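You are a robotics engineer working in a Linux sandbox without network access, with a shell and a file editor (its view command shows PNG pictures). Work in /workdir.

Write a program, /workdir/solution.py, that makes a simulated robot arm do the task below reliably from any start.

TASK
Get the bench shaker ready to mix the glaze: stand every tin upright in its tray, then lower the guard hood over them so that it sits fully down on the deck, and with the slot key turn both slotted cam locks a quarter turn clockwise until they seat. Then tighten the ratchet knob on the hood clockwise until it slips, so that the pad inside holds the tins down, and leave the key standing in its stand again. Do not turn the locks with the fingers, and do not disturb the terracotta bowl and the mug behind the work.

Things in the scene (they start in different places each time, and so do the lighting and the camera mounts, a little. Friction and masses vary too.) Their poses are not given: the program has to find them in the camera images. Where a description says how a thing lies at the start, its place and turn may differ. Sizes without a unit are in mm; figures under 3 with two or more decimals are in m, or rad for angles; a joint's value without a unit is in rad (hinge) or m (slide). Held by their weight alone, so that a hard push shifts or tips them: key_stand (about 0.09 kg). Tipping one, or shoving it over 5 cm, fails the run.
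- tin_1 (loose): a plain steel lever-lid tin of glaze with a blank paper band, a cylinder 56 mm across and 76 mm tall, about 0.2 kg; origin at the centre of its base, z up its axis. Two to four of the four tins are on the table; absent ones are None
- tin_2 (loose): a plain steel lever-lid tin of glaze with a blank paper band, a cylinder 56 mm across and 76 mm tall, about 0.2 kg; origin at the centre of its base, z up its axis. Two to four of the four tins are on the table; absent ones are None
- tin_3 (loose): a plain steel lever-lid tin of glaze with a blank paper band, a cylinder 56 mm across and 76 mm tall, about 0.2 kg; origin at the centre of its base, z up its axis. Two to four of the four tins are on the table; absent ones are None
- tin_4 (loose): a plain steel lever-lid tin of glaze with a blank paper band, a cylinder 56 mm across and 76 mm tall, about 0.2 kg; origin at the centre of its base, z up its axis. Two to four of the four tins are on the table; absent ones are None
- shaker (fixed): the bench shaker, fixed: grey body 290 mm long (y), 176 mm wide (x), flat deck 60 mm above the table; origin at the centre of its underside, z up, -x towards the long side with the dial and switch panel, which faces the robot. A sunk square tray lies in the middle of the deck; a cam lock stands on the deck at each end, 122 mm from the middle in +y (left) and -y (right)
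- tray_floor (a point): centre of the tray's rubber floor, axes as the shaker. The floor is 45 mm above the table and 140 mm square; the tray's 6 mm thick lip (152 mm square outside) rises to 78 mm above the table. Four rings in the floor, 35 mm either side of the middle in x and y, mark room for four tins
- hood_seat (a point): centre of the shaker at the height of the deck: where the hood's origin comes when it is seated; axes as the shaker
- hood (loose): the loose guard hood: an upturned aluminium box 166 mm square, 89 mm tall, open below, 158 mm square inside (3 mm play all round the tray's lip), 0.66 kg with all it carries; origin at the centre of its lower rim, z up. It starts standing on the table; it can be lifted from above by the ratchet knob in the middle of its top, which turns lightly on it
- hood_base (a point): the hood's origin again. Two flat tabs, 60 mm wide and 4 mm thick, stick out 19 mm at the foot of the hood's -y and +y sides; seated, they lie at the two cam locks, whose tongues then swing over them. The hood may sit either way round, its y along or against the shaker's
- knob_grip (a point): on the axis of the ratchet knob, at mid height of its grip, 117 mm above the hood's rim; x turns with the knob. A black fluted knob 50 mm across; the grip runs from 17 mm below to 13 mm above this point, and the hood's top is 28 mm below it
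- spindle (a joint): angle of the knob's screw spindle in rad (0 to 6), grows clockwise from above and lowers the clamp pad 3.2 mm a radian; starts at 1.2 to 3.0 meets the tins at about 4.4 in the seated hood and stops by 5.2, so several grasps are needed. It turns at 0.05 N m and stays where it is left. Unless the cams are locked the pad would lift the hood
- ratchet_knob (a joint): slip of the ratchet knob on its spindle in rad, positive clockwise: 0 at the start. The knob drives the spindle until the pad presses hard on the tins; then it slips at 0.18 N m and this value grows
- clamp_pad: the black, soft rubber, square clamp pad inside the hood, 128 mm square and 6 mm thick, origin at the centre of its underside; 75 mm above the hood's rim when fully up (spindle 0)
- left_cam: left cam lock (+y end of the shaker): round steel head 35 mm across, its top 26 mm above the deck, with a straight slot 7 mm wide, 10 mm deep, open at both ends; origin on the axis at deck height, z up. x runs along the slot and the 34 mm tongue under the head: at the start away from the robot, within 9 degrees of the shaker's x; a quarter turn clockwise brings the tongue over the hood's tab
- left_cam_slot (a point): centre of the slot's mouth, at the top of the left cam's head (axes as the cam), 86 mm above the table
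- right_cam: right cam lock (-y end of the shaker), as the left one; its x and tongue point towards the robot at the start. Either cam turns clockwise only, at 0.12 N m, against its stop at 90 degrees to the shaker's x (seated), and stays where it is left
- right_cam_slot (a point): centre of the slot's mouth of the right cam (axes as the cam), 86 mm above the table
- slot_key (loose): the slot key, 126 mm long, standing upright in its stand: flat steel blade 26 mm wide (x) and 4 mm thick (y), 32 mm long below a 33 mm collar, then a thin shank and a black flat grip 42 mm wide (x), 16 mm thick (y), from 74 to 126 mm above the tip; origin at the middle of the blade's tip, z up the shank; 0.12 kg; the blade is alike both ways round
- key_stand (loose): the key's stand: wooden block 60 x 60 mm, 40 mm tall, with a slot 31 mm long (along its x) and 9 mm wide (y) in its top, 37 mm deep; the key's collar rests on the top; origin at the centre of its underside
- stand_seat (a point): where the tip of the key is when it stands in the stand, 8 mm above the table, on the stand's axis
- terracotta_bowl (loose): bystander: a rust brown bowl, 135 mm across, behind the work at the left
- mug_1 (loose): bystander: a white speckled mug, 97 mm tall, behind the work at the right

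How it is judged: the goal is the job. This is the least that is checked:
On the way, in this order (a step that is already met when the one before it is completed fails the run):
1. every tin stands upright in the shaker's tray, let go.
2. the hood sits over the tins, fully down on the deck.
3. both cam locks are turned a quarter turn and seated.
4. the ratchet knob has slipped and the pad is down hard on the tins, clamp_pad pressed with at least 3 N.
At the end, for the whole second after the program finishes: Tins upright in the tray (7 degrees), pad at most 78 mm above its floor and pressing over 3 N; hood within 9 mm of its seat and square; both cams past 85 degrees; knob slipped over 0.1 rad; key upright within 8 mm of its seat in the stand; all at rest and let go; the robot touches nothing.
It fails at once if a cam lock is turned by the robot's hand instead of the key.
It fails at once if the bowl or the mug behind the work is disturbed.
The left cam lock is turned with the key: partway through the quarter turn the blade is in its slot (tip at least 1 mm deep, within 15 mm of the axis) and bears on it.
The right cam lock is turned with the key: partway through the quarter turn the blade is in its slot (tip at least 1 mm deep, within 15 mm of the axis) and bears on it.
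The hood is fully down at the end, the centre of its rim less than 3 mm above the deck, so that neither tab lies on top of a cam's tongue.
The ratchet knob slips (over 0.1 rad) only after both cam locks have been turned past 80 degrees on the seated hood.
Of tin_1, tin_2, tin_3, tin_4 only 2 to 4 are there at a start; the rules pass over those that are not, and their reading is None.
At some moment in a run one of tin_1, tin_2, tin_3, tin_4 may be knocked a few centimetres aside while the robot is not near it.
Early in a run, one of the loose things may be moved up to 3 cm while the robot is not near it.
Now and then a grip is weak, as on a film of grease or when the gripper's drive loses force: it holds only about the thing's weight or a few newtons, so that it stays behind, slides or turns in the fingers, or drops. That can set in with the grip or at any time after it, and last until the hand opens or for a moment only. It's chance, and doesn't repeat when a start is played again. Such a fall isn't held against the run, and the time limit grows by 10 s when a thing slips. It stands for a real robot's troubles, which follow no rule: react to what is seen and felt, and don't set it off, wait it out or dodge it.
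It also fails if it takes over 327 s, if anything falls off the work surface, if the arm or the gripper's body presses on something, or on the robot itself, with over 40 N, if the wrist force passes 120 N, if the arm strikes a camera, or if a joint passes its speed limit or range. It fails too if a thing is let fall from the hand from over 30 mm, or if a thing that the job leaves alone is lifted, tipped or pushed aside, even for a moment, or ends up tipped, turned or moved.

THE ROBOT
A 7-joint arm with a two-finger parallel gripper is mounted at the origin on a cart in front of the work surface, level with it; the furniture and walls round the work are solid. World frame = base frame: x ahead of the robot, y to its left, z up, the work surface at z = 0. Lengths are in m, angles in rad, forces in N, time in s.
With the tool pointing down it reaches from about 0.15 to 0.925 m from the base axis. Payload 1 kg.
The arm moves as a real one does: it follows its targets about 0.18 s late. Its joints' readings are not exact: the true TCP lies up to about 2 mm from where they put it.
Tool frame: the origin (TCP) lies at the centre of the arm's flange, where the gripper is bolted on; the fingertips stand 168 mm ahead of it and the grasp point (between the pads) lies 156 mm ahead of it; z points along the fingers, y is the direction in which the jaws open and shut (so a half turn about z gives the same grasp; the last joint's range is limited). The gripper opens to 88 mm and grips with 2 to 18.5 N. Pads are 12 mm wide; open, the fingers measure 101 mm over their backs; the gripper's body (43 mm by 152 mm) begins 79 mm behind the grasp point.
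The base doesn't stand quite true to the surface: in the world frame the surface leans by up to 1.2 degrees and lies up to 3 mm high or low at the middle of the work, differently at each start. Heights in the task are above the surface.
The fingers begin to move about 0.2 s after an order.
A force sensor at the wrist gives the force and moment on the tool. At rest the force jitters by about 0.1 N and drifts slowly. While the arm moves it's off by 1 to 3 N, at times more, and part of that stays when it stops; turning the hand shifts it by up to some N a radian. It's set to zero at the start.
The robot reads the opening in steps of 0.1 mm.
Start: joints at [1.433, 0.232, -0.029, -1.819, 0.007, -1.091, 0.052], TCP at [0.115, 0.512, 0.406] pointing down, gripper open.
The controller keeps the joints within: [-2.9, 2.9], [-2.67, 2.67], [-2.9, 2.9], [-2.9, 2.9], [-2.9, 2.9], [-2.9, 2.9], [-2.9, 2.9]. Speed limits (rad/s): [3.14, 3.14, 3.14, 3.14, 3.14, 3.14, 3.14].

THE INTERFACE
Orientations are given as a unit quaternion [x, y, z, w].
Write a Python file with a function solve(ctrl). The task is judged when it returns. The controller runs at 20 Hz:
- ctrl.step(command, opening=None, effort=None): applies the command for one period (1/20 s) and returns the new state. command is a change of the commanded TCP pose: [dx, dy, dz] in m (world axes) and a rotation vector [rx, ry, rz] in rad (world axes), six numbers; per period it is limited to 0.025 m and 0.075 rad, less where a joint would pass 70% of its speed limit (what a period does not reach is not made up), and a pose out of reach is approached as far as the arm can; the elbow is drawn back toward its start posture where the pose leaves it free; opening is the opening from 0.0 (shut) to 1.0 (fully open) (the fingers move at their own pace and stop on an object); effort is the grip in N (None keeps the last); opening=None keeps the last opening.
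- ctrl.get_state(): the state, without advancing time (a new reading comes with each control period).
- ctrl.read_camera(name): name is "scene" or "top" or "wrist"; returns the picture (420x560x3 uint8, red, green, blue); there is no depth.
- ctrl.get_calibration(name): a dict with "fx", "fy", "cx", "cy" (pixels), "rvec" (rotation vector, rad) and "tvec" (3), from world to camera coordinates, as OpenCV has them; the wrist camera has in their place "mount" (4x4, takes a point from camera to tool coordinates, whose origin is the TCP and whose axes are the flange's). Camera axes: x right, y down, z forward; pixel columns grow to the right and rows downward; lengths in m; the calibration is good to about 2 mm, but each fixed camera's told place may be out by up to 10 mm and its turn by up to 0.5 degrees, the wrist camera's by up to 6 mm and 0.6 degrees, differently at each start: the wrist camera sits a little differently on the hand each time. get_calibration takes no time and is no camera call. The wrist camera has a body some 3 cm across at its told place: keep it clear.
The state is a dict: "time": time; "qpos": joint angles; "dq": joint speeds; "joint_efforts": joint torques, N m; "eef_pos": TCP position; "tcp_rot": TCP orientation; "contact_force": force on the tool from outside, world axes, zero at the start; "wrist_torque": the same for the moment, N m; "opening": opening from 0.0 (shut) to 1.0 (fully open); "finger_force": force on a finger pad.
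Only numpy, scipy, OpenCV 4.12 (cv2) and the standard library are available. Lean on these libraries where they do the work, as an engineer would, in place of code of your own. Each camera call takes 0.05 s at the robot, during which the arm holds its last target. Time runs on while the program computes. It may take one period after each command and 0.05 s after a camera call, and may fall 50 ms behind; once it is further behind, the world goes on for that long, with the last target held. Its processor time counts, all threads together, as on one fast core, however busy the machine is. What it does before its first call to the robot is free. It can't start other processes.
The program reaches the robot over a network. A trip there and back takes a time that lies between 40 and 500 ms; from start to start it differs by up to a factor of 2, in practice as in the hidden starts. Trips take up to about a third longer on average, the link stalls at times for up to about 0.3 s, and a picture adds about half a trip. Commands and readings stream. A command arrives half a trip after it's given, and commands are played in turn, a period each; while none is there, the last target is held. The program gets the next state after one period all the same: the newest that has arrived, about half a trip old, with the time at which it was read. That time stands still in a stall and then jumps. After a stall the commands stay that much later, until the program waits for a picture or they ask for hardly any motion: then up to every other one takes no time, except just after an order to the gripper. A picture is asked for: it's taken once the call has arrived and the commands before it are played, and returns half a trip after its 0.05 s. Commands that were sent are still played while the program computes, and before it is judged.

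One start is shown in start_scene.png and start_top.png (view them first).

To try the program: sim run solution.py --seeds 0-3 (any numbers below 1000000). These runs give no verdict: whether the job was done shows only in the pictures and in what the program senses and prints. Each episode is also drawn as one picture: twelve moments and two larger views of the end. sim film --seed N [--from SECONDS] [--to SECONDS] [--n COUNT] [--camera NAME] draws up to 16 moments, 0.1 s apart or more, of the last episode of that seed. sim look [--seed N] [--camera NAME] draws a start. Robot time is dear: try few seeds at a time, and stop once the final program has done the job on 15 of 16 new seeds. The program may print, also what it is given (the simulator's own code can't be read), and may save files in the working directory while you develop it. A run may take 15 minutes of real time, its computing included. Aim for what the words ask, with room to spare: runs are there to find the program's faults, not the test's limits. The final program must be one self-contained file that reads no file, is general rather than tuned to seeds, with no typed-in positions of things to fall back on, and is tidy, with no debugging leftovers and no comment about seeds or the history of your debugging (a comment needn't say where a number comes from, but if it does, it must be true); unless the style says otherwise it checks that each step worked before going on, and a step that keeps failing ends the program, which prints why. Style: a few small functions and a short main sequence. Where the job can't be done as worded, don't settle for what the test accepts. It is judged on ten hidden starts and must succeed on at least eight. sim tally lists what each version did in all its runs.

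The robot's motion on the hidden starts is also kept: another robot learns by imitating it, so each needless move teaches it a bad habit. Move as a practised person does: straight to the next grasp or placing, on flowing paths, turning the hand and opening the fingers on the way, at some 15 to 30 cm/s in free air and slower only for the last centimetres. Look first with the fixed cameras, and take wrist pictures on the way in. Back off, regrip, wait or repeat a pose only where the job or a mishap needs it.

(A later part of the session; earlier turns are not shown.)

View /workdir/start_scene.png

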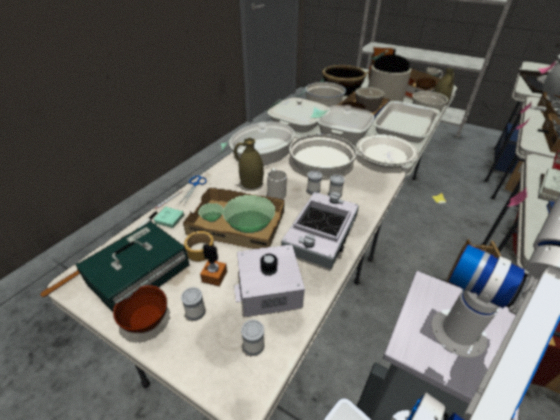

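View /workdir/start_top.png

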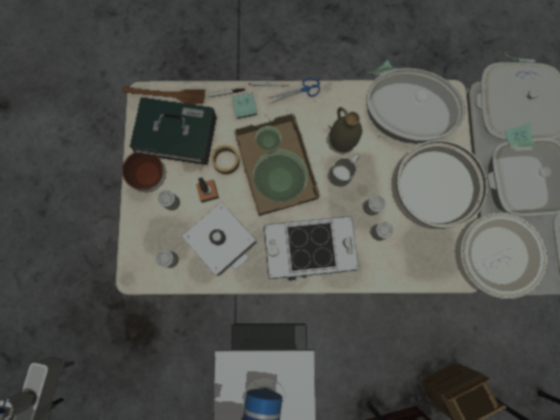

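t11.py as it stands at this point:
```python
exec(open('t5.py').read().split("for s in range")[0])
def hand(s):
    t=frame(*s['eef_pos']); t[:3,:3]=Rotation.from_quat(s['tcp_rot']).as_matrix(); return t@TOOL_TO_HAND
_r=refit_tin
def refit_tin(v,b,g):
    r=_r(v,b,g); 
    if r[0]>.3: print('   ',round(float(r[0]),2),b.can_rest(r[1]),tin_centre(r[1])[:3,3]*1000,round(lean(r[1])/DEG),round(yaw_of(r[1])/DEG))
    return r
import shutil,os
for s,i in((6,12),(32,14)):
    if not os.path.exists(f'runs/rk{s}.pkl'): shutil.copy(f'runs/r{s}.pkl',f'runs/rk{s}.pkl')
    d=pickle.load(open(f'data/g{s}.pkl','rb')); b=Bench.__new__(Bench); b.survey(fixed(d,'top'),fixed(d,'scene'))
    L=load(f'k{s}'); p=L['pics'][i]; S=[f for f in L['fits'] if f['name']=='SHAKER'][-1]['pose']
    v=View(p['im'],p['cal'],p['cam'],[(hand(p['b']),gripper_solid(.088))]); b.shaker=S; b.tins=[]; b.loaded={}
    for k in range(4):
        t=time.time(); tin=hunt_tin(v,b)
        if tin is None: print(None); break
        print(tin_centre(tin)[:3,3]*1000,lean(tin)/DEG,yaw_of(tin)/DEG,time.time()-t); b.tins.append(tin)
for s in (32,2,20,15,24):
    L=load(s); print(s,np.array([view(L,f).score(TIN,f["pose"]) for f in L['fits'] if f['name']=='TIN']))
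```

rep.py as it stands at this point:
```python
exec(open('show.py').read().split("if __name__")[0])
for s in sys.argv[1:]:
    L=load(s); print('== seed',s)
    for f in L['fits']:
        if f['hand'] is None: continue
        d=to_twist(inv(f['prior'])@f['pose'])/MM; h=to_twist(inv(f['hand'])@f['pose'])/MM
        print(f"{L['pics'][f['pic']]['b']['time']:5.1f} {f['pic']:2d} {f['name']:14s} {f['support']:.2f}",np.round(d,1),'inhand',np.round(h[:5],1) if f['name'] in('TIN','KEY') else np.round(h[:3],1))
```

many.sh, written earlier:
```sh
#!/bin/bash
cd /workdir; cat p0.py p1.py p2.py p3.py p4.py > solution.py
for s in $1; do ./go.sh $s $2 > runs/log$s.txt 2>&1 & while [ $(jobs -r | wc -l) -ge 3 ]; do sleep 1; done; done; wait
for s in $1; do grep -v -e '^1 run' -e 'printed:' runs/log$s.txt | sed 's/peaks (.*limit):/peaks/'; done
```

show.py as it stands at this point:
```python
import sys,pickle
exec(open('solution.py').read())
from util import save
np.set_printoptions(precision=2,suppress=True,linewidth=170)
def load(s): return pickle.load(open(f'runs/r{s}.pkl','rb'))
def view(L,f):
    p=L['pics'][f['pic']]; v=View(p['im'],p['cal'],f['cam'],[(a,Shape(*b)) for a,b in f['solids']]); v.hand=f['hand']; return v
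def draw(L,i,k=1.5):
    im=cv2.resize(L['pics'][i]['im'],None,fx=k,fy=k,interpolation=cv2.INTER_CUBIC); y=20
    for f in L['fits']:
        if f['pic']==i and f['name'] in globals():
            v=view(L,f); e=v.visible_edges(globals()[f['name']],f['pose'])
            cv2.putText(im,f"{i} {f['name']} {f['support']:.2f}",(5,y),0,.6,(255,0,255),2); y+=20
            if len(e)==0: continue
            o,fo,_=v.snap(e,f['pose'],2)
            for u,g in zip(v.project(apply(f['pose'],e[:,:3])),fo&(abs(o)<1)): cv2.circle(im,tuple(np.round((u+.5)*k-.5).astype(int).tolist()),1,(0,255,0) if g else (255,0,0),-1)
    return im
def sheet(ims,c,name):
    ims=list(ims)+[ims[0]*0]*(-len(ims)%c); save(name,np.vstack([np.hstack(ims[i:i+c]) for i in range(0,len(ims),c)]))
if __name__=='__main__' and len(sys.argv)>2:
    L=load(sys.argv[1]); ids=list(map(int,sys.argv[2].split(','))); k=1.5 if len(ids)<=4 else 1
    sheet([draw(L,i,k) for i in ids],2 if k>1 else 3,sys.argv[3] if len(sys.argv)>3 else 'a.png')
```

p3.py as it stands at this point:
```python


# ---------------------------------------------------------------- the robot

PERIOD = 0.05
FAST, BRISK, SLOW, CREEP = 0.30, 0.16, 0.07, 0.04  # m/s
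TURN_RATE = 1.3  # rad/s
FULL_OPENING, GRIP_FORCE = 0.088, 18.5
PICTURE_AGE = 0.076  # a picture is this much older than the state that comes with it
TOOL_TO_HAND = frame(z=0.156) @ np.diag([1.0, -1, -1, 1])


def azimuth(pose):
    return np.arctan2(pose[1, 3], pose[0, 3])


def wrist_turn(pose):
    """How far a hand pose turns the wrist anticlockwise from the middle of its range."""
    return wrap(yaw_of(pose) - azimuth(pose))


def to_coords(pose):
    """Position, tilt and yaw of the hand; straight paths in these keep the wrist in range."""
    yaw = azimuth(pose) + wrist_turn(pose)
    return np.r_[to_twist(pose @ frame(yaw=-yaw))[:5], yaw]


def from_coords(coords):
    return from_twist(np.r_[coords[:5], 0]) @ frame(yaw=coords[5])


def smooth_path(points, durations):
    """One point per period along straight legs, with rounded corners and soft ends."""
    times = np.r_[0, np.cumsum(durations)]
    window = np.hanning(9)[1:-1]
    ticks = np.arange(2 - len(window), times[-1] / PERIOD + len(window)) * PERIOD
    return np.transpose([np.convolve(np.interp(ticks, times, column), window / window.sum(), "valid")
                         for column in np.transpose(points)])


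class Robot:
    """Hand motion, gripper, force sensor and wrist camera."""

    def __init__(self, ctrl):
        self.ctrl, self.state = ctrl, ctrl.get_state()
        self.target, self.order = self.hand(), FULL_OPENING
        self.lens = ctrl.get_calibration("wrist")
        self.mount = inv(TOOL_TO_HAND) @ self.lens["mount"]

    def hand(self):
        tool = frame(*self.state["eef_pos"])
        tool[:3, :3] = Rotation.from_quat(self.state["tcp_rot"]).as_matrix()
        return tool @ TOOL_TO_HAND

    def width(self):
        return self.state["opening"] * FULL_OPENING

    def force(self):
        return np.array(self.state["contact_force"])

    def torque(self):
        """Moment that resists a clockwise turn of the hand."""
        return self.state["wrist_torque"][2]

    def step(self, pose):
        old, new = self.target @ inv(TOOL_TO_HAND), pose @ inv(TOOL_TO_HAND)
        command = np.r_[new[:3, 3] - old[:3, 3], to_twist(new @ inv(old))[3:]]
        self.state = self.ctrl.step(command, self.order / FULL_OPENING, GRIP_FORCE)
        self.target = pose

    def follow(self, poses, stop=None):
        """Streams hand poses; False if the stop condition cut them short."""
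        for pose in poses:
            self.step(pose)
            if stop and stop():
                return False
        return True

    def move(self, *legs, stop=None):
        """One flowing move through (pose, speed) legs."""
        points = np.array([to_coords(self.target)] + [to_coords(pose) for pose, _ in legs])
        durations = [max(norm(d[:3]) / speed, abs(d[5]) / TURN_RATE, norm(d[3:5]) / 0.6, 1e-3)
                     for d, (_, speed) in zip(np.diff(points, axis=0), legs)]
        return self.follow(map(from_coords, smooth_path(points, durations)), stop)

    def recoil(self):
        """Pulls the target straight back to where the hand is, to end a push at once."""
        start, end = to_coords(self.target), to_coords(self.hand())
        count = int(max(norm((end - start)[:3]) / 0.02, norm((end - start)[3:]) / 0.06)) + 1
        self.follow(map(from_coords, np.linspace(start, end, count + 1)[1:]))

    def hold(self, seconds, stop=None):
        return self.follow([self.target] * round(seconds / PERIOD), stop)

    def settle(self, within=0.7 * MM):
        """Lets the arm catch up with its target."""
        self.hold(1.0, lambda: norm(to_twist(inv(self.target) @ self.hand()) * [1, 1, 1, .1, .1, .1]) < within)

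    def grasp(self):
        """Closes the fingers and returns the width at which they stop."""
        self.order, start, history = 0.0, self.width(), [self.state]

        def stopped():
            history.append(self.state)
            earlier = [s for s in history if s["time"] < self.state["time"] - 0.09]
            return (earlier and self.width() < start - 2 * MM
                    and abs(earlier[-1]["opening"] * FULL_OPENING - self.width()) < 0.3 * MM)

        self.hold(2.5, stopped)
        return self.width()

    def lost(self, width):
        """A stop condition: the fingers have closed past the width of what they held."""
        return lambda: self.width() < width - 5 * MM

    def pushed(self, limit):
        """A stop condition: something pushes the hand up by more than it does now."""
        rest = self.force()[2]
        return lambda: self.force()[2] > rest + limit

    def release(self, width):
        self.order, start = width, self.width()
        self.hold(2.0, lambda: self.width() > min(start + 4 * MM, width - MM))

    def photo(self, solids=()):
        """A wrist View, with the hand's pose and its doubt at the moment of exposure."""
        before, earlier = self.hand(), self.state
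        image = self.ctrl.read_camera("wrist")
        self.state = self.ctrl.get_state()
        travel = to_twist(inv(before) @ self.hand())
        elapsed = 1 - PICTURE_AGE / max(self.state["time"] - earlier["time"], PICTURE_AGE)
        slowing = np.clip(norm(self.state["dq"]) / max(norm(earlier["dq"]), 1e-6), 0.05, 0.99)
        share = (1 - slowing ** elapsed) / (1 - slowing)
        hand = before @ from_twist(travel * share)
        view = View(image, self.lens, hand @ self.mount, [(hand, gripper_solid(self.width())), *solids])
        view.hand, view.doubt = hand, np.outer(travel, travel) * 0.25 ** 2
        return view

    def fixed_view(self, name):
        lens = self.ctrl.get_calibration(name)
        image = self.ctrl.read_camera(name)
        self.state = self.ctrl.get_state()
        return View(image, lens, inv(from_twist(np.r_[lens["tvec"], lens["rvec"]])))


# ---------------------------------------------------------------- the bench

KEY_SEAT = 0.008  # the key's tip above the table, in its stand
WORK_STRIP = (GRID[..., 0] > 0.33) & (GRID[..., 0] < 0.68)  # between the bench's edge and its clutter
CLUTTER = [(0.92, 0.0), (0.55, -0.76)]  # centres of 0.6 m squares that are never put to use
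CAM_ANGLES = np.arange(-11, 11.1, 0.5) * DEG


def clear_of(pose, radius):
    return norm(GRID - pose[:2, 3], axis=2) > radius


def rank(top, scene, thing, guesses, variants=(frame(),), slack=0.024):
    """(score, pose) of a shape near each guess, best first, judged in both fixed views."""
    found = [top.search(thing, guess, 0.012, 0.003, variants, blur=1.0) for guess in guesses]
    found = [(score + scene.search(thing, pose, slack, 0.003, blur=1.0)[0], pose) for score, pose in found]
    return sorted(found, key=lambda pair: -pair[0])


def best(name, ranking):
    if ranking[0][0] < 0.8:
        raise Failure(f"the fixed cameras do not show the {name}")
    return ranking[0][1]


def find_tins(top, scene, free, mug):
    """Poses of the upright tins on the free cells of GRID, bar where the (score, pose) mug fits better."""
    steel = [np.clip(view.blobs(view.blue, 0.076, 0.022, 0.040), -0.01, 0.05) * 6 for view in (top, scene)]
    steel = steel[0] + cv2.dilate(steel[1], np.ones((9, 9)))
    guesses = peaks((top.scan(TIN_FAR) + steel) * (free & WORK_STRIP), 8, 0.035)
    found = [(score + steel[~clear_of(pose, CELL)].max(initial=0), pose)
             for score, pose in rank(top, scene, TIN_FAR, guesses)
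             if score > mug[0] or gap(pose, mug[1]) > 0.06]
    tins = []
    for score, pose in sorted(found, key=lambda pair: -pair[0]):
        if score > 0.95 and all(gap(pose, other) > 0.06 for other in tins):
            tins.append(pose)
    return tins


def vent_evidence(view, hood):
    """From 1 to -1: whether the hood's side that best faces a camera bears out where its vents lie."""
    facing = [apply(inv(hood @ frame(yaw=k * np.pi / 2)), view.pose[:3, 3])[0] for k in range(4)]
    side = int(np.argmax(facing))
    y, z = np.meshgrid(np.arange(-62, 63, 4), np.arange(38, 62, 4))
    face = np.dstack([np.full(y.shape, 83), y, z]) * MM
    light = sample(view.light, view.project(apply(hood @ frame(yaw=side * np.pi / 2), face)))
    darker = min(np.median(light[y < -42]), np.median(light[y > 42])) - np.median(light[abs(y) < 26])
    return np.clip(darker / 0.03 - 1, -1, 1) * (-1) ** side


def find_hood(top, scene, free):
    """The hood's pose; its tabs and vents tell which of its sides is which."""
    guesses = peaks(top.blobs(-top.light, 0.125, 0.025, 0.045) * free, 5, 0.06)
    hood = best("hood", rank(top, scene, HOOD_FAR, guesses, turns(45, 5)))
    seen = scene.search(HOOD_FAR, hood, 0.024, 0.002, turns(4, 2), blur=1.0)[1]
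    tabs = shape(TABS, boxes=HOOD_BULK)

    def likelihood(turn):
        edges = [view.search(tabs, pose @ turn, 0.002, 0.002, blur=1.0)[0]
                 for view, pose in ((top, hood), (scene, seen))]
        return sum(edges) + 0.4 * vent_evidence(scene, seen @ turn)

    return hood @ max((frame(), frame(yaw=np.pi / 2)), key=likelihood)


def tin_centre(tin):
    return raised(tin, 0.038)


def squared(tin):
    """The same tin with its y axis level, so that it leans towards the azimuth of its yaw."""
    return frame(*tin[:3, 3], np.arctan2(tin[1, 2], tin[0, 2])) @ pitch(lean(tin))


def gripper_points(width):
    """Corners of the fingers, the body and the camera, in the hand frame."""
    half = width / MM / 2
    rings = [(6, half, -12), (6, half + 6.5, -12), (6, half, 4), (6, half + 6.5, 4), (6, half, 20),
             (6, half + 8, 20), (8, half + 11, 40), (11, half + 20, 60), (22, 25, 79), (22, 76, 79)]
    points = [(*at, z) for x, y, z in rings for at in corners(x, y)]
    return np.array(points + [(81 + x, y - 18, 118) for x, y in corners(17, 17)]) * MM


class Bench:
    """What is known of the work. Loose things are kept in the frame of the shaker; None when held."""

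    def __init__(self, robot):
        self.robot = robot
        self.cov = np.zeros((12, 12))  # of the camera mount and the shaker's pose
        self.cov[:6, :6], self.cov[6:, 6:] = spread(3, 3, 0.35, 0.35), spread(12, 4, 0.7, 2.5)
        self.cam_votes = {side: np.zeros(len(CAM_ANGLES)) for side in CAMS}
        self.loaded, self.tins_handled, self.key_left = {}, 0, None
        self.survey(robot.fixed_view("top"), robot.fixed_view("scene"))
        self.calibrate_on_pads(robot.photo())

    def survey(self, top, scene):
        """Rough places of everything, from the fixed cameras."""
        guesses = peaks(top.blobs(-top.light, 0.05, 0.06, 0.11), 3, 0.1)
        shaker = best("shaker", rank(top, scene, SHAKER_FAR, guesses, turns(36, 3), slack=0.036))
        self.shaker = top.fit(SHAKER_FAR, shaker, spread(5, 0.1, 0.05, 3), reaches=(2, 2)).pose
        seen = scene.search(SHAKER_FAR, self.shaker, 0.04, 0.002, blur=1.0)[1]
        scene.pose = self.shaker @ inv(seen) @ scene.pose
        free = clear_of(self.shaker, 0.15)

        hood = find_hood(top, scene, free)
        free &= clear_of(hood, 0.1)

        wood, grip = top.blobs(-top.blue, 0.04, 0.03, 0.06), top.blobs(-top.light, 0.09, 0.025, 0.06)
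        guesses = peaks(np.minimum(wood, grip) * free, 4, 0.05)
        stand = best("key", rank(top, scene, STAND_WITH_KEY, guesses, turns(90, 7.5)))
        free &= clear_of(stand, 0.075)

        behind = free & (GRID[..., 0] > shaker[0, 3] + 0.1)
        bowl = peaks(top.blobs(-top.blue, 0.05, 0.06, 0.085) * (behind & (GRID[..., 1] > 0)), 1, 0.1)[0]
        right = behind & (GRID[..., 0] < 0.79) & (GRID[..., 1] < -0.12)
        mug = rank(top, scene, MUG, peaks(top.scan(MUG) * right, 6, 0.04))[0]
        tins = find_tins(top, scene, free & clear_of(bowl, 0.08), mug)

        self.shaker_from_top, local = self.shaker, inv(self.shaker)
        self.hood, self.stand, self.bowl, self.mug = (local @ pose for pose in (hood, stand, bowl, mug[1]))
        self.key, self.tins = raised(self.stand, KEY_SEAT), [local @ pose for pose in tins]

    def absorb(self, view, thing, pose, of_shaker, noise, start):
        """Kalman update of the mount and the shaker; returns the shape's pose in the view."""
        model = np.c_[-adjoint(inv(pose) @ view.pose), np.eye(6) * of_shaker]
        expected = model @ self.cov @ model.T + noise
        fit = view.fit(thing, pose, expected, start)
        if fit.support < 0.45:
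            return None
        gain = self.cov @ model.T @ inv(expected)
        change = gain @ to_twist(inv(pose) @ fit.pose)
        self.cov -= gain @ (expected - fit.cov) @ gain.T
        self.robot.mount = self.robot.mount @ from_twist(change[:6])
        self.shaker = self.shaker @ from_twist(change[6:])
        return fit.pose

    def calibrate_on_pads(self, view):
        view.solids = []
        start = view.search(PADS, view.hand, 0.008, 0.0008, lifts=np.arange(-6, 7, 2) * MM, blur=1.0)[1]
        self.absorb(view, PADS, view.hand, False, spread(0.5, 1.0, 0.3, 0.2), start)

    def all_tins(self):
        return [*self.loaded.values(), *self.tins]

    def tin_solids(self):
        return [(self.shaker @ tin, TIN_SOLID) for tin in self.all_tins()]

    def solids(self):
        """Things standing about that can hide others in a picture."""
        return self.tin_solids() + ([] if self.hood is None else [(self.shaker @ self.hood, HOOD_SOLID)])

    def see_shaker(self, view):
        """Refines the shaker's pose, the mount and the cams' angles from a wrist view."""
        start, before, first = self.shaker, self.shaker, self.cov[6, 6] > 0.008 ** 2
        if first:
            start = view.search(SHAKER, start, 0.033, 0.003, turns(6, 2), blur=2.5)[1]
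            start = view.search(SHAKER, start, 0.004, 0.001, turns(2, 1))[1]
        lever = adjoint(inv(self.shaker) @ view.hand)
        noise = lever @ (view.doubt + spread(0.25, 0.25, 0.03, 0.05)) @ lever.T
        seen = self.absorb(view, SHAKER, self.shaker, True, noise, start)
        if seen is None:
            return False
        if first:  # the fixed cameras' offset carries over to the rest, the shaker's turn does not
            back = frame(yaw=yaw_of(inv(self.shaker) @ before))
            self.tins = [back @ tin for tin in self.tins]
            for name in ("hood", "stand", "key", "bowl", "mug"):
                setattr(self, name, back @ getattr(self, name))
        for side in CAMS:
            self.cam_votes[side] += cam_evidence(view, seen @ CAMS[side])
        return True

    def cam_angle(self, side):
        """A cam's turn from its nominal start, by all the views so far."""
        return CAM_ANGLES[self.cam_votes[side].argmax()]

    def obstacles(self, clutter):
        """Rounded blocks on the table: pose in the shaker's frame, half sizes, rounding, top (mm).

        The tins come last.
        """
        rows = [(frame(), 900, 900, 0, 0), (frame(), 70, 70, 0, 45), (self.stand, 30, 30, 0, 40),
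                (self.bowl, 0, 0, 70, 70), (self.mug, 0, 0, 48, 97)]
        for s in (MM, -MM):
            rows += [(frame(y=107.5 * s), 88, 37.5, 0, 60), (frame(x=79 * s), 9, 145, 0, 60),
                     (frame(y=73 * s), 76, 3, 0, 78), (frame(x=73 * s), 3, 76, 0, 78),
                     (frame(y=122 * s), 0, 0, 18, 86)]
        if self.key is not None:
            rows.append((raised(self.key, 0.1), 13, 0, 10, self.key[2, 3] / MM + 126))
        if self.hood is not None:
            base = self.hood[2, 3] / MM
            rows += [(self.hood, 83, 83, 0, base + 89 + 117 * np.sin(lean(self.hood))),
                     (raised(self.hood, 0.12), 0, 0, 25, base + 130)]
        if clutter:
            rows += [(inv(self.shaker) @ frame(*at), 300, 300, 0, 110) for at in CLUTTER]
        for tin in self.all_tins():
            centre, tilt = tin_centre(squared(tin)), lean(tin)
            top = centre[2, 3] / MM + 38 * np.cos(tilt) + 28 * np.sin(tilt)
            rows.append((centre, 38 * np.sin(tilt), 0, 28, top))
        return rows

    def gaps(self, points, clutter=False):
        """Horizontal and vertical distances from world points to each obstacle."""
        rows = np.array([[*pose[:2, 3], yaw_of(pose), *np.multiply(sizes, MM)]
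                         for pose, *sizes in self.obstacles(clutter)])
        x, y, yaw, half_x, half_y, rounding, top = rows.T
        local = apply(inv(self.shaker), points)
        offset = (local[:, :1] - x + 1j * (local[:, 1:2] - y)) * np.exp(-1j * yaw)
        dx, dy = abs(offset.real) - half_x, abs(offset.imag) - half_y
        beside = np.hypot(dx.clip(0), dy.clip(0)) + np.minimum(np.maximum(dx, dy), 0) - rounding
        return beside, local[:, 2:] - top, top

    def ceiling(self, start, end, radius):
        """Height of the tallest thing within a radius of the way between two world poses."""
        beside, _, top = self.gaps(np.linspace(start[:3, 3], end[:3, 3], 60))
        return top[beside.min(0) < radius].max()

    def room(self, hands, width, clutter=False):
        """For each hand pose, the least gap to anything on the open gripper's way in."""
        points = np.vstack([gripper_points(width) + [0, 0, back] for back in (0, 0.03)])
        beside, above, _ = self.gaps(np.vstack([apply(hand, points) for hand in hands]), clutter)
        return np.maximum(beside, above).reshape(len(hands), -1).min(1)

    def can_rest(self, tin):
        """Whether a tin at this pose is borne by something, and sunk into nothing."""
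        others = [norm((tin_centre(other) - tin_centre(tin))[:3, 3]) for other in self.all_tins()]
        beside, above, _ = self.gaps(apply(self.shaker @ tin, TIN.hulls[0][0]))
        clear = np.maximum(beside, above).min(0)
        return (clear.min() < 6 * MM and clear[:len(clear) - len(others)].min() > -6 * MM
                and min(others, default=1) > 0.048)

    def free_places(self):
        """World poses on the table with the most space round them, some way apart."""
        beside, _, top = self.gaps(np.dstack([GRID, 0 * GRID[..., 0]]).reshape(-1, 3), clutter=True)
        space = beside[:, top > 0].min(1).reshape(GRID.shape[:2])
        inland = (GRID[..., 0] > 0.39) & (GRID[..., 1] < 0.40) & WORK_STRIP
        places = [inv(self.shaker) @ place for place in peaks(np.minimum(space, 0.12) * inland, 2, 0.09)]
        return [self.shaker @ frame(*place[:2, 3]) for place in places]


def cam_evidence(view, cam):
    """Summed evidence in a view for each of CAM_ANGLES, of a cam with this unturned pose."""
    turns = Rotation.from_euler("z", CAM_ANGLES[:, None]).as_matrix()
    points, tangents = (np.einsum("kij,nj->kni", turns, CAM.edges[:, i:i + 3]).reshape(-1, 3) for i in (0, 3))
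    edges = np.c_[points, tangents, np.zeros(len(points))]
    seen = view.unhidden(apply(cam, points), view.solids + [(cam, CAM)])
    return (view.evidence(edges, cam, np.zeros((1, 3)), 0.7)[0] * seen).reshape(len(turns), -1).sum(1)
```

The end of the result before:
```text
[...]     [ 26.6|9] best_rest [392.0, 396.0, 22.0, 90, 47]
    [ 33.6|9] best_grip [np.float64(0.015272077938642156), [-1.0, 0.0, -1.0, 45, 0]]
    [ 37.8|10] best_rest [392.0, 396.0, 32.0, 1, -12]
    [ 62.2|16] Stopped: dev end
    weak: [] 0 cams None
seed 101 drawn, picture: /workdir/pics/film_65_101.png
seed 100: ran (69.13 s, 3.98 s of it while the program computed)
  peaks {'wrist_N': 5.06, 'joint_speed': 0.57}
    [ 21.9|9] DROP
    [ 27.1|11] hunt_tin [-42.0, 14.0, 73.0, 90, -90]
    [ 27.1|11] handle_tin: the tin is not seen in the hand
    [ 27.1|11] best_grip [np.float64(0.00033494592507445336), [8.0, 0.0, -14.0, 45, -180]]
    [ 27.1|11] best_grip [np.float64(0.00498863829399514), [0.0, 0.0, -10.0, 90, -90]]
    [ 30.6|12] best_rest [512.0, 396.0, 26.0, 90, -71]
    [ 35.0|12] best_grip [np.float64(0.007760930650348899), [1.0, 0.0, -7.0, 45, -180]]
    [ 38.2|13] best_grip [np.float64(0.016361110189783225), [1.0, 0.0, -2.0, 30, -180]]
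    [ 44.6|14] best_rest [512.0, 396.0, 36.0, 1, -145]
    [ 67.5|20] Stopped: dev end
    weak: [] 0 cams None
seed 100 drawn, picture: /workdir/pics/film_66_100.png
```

```bash
cd /workdir && cp runs/r103.pkl runs/re103.pkl; python3 - <<'E'
exec(open('show.py').read().split("if __name__")[0])
ims=[]
for s,i in((103,7),(103,9),(103,10),(103,11),(103,13),(103,15),(101,10),(101,16),(100,20)):
    L=load(s); ims.append(L['pics'][i]['im'])
sheet(ims,3,'a.png')
E
```

View /workdir/a.png

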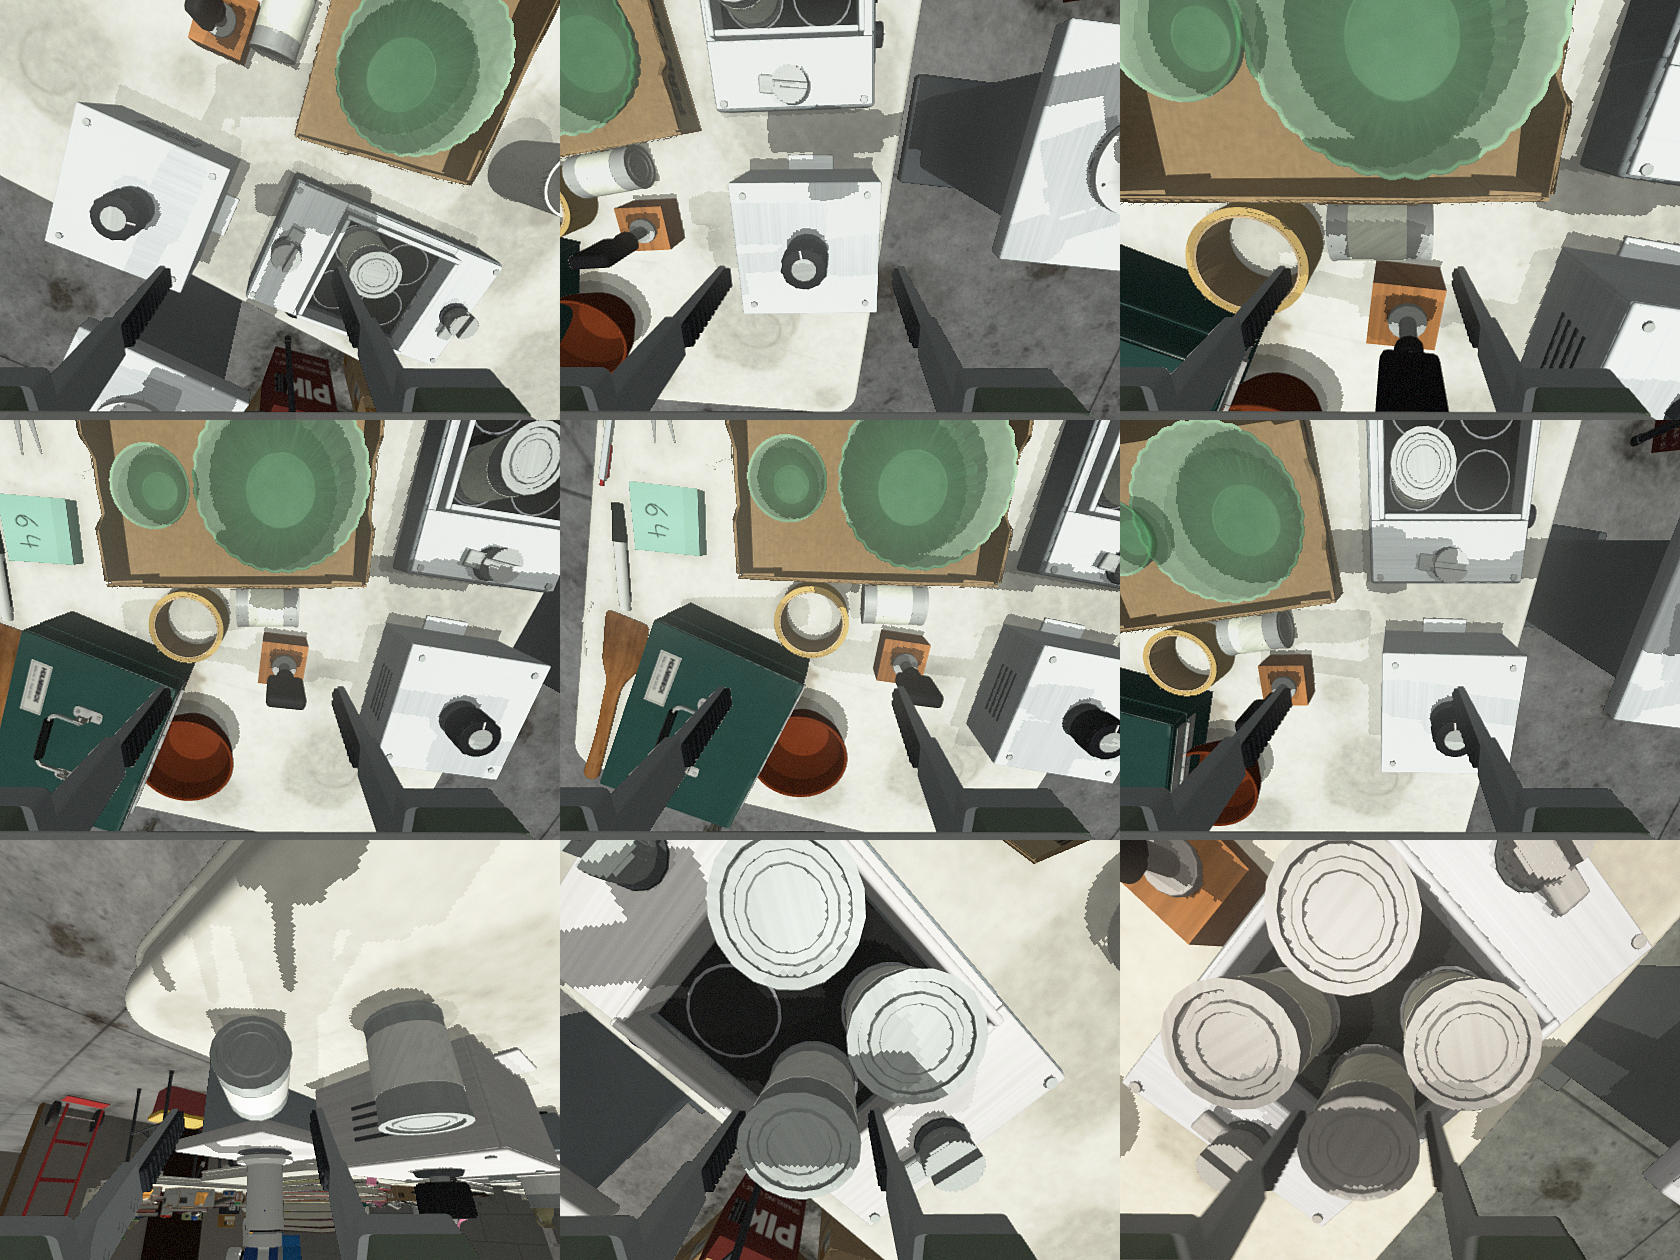

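```bash
cd /workdir && python3 - <<'E'
p=open('p3.py').read()
a=p.index("        beside, above, _ = self.gaps(apply(self.shaker @ tin, TIN.hulls"); b=p.index('    def free_places')
p=p[:a]+'''        beside, above, _ = self.gaps(apply(self.shaker @ tin, TIN.hulls[0][0]))
        clear = np.maximum(beside, above).min(0)
        borne = (clear < 6 * MM) & (beside.mean(0) < 0)
        return (borne.any() and clear[:len(clear) - len(others)].min() > -6 * MM
                and min(others, default=1) > 0.048)

'''.replace("borne = (clear < 6 * MM) & (beside.mean(0) < 0)","borne = (clear < 6 * MM) & (self.gaps((self.shaker @ tin_centre(tin))[None, :3, 3])[0][0] < 0)")+p[b:]
open('p3.py','w').write(p)
E
cat > hook_weak.py <<'E'

_H=dict(mode=None,turns=0,knobs=0,left=0,brings=0)
def _HOOK(s,cmd,o,e):
    if _H['mode']=='weak':
        if o>0 and _H.get('closed'): _H['mode']=None; _H['closed']=False
        elif o==0: _H['closed']=True; e=2.0
    if _H['left']: _H['left']-=1; o=0.24
    return cmd,o,e
_tk2=turn_key
def turn_key(robot,cam):
    _H['turns']+=1
    if _H['turns']==1 and _TAG==102: _H['mode']='weak'; print('WEAK key')
    return _tk2(robot,cam)
_bk=bring_key
def bring_key(*a):
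    _H['brings']+=1
    if _H['brings']==2 and _TAG==105 or _H['brings']==3 and _TAG==102: _H['left']=10; print('LEAVE key')
    return _bk(*a)
_kn=tighten_knob
def tighten_knob(*a):
    _H['knobs']+=1
    if _H['knobs']==1: _H['mode']='weak'; print('WEAK knob')
    return _kn(*a)
E
./many.sh "102 105" hook_weak.py; python3 t11.py | grep -v '^    ' | head -8
```

```text
seed 102: ran (88.78 s, 1.65 s of it while the program computed)
  peaks {'wrist_N': 11.23, 'joint_speed': 0.42}
    [ 25.4|11] hunt_tin [-5.0, -4.0, 83.0, 0, -117]
    [ 25.4|11] load_and_cover: a tin in the tray seems to have been knocked
    [ 38.3|15] lock_cam: the key slipped from the fingers
    [ 44.7|17] WEAK key
    [ 47.5|17] turn: start -0.0 bite -10.4 -13.5 end -25.7 tq run/max 0.01 0.08 dFz 1.7
    [ 47.5|17] turn_key: the key turned in the fingers
    [ 49.9|17] turn: start -1.2 bite -6.3 -8.8 end -99.3 tq run/max 0.13 0.32 dFz 4.8
    [ 49.9|17] LEAVE key
    [ 50.8|17] lock_cam: the key slipped from the fingers
    [ 60.0|19] the key caught on the way in
    [ 64.1|19] turn: start 0.5 bite -7.1 -9.9 end -100.2 tq run/max 0.14 0.28 dFz 5.4
    [ 69.3|21] WEAK knob
    [ 78.6|24] tighten_knob: the fingers slid on the knob
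    weak: [(37.8, 12.0), (37.9, 8.3), (37.9, 7.9)] 109 cams {'left': (0.0, 80.0, 49.5), 'right': (0.5, 84.8, 62.5)}
seed 102 drawn, picture: /workdir/pics/film_68_102.png
seed 105: ran (73.87 s, 0.48 s of it while the program computed)
  peaks {'wrist_N': 7.77, 'joint_speed': 0.53}
    [ 32.0|13] lock_cam: the key slipped from the fingers
    [ 32.0|13] LEAVE key
    [ 41.2|15] turn: start 1.0 bite -6.6 -9.4 end -99.6 tq run/max 0.19 0.44 dFz 3.5
    [ 48.6|16] turn: start 0.5 bite -9.9 -12.9 end -99.7 tq run/max 0.2 0.46 dFz 4.6
    [ 54.1|18] WEAK knob
    [ 63.8|21] tighten_knob: the fingers slid on the knob
    weak: [(31.5, 8.6), (31.6, 7.9), (31.6, 7.8)] 94 cams {'left': (1.0, 75.0, 50.6), 'right': (0.5, 92.8, 74.0)}
seed 105 drawn, picture: /workdir/pics/film_69_105.png
[ 43.83 -37.8   87.63] 53.5248315528748 -64.12189799510216 1.4483788013458252
[-35.72 -43.03  87.57] 53.98974104098861 -157.06041639058586 1.3267531394958496
[-1.85 26.58 73.05] 90.04650692286373 -169.69107531801035 1.5672199726104736
None
[ 34.66 -33.68  82.71] 0.2809666237504292 -63.70219542478003 1.4999890327453613
[-8.65 39.8  82.48] 0.10668005928710098 178.93647200565613 1.474696397781372
[-34.59 -34.4   82.77] 0.19658883255512 95.368651736647 1.480835199356079
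None
```

View /workdir/pics/film_68_102.png

```bash
cd /workdir && python3 rep.py 102 | tail -14; python3 show.py 102 18,19,20,21 a.png; sim tally | tail -16
```

View /workdir/a.png

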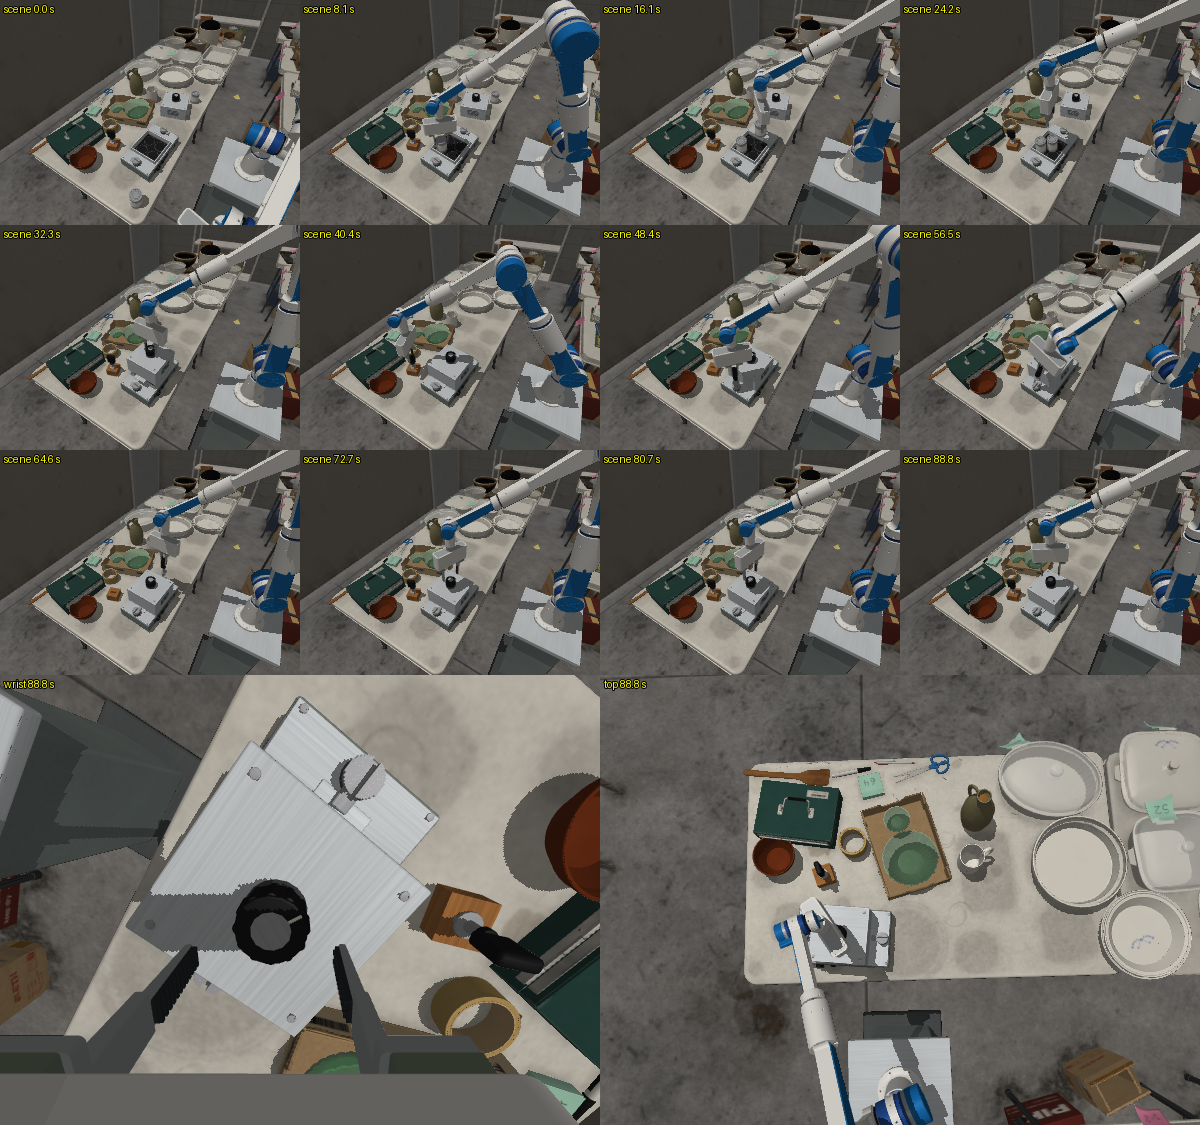

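```text
 27.7 12 HOOD           0.98 [ 0.4 -0.2 -0.  -0.9 -1.8  8.6] inhand [  -0.1   -1.9 -185.4]
 32.2 13 HOOD           0.95 [-0.2  0.3  0.3  5.6  1.6 -1.9] inhand [   0.3    0.2 -113.7]
 32.2 13 SHAKER         0.71 [ 0.3 -0.1 -0.1 -0.7 -0.  -0.4] inhand [   0.7   -0.6 -216.1]
 34.2 14 HOOD           0.94 [ 0.1  0.3 -1.1  4.3 -4.9  0.1] inhand [   0.5    1.2 -114.8]
 36.3 15 STAND_WITH_KEY 0.95 [ 0.4 -0.8  0.6 -4.5 -0.9 59.9] inhand [   0.5   -0.8 -181.8]
 39.5 16 STAND_WITH_KEY 0.97 [ 0.1  0.1 -0.   3.2 -5.1 -1. ] inhand [   0.     0.2 -182. ]
 43.8 17 KEY            0.88 [-0.3 -0.2  0.4  1.3  0.3  0.4] inhand [  -0.3   -0.2 -102.6    1.3    0.3]
 54.0 18 KEY            0.73 [  -0.8    0.    -0.6   -1.6    3.5 -103.7] inhand [  -2.1    1.1 -175.4 -312.2  -12.3]
 59.2 19 KEY            0.78 [  0.4  -0.5   0.6 -12.8  14.2   0.6] inhand [   0.4   -0.5 -102.4  -12.8   14.2]
 67.7 20 KEY            0.90 [-0.3 -0.2 -0.5 -4.9 17.2  0.8] inhand [  -0.3   -0.2 -103.5   -4.9   17.2]
 67.7 20 STAND          1.00 [-1.6 -0.  -0.  -0.1  0.9  2.1] inhand [  -1.6    0.  -158.4]
 69.3 21 KEY            0.87 [ 0.1 -0.8  0.4 -0.2 10.5  2.5] inhand [   0.2   -0.6 -102.7    0.3   27.4]
 72.4 22 HOOD           0.95 [ 0.4  0.5  0.8 -0.8  1.9  0.5] inhand [   1.3    0.6 -165. ]
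 83.3 25 HOOD           0.94 [  0.7   0.1   1.2  -0.9   1.7 -20.4] inhand [   0.4    0.5 -164.9]
versions 1-17: 57 runs
version 18, dev_100.py: 1 runs, on seeds 100; peak wrist force 8 N, highest fall 0 mm, largest shift of a thing to be left alone 0 mm
version 19, dev_102.py: 1 runs, on seeds 102; peak wrist force 6 N, highest fall 550 mm, largest shift of a thing to be left alone 0 mm
version 20, dev_103.py: 1 runs, on seeds 103; peak wrist force 6 N, highest fall 50 mm, largest shift of a thing to be left alone 0 mm
version 21, dev_104.py: 1 runs, on seeds 104; peak wrist force 8 N, highest fall 80 mm, largest shift of a thing to be left alone 0 mm
version 22, dev_101.py: 1 runs, on seeds 101; peak wrist force 6 N, highest fall 70 mm, largest shift of a thing to be left alone 0 mm
version 23, dev_103.py: 1 runs, on seeds 103; peak wrist force 6 N, highest fall 46 mm, largest shift of a thing to be left alone 0 mm
version 24, dev_100.py: 1 runs, on seeds 100; peak wrist force 5 N, highest fall 30 mm, largest shift of a thing to be left alone 0 mm
version 25, dev_103.py: 1 runs, on seeds 103; peak wrist force 6 N, highest fall 43 mm, largest shift of a thing to be left alone 0 mm
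version 26, dev_101.py: 1 runs, on seeds 101; peak wrist force 6 N, highest fall 70 mm, largest shift of a thing to be left alone 0 mm
version 27, dev_100.py: 1 runs, on seeds 100; peak wrist force 5 N, highest fall 48 mm, largest shift of a thing to be left alone 0 mm
version 28, dev_105.py: 1 runs, on seeds 105; peak wrist force 8 N, highest fall 0 mm, largest shift of a thing to be left alone 0 mm
version 29, dev_102.py: 1 runs, on seeds 102; peak wrist force 11 N, highest fall 1 mm, largest shift of a thing to be left alone 0 mm
The program as it stands hasn't run.
```

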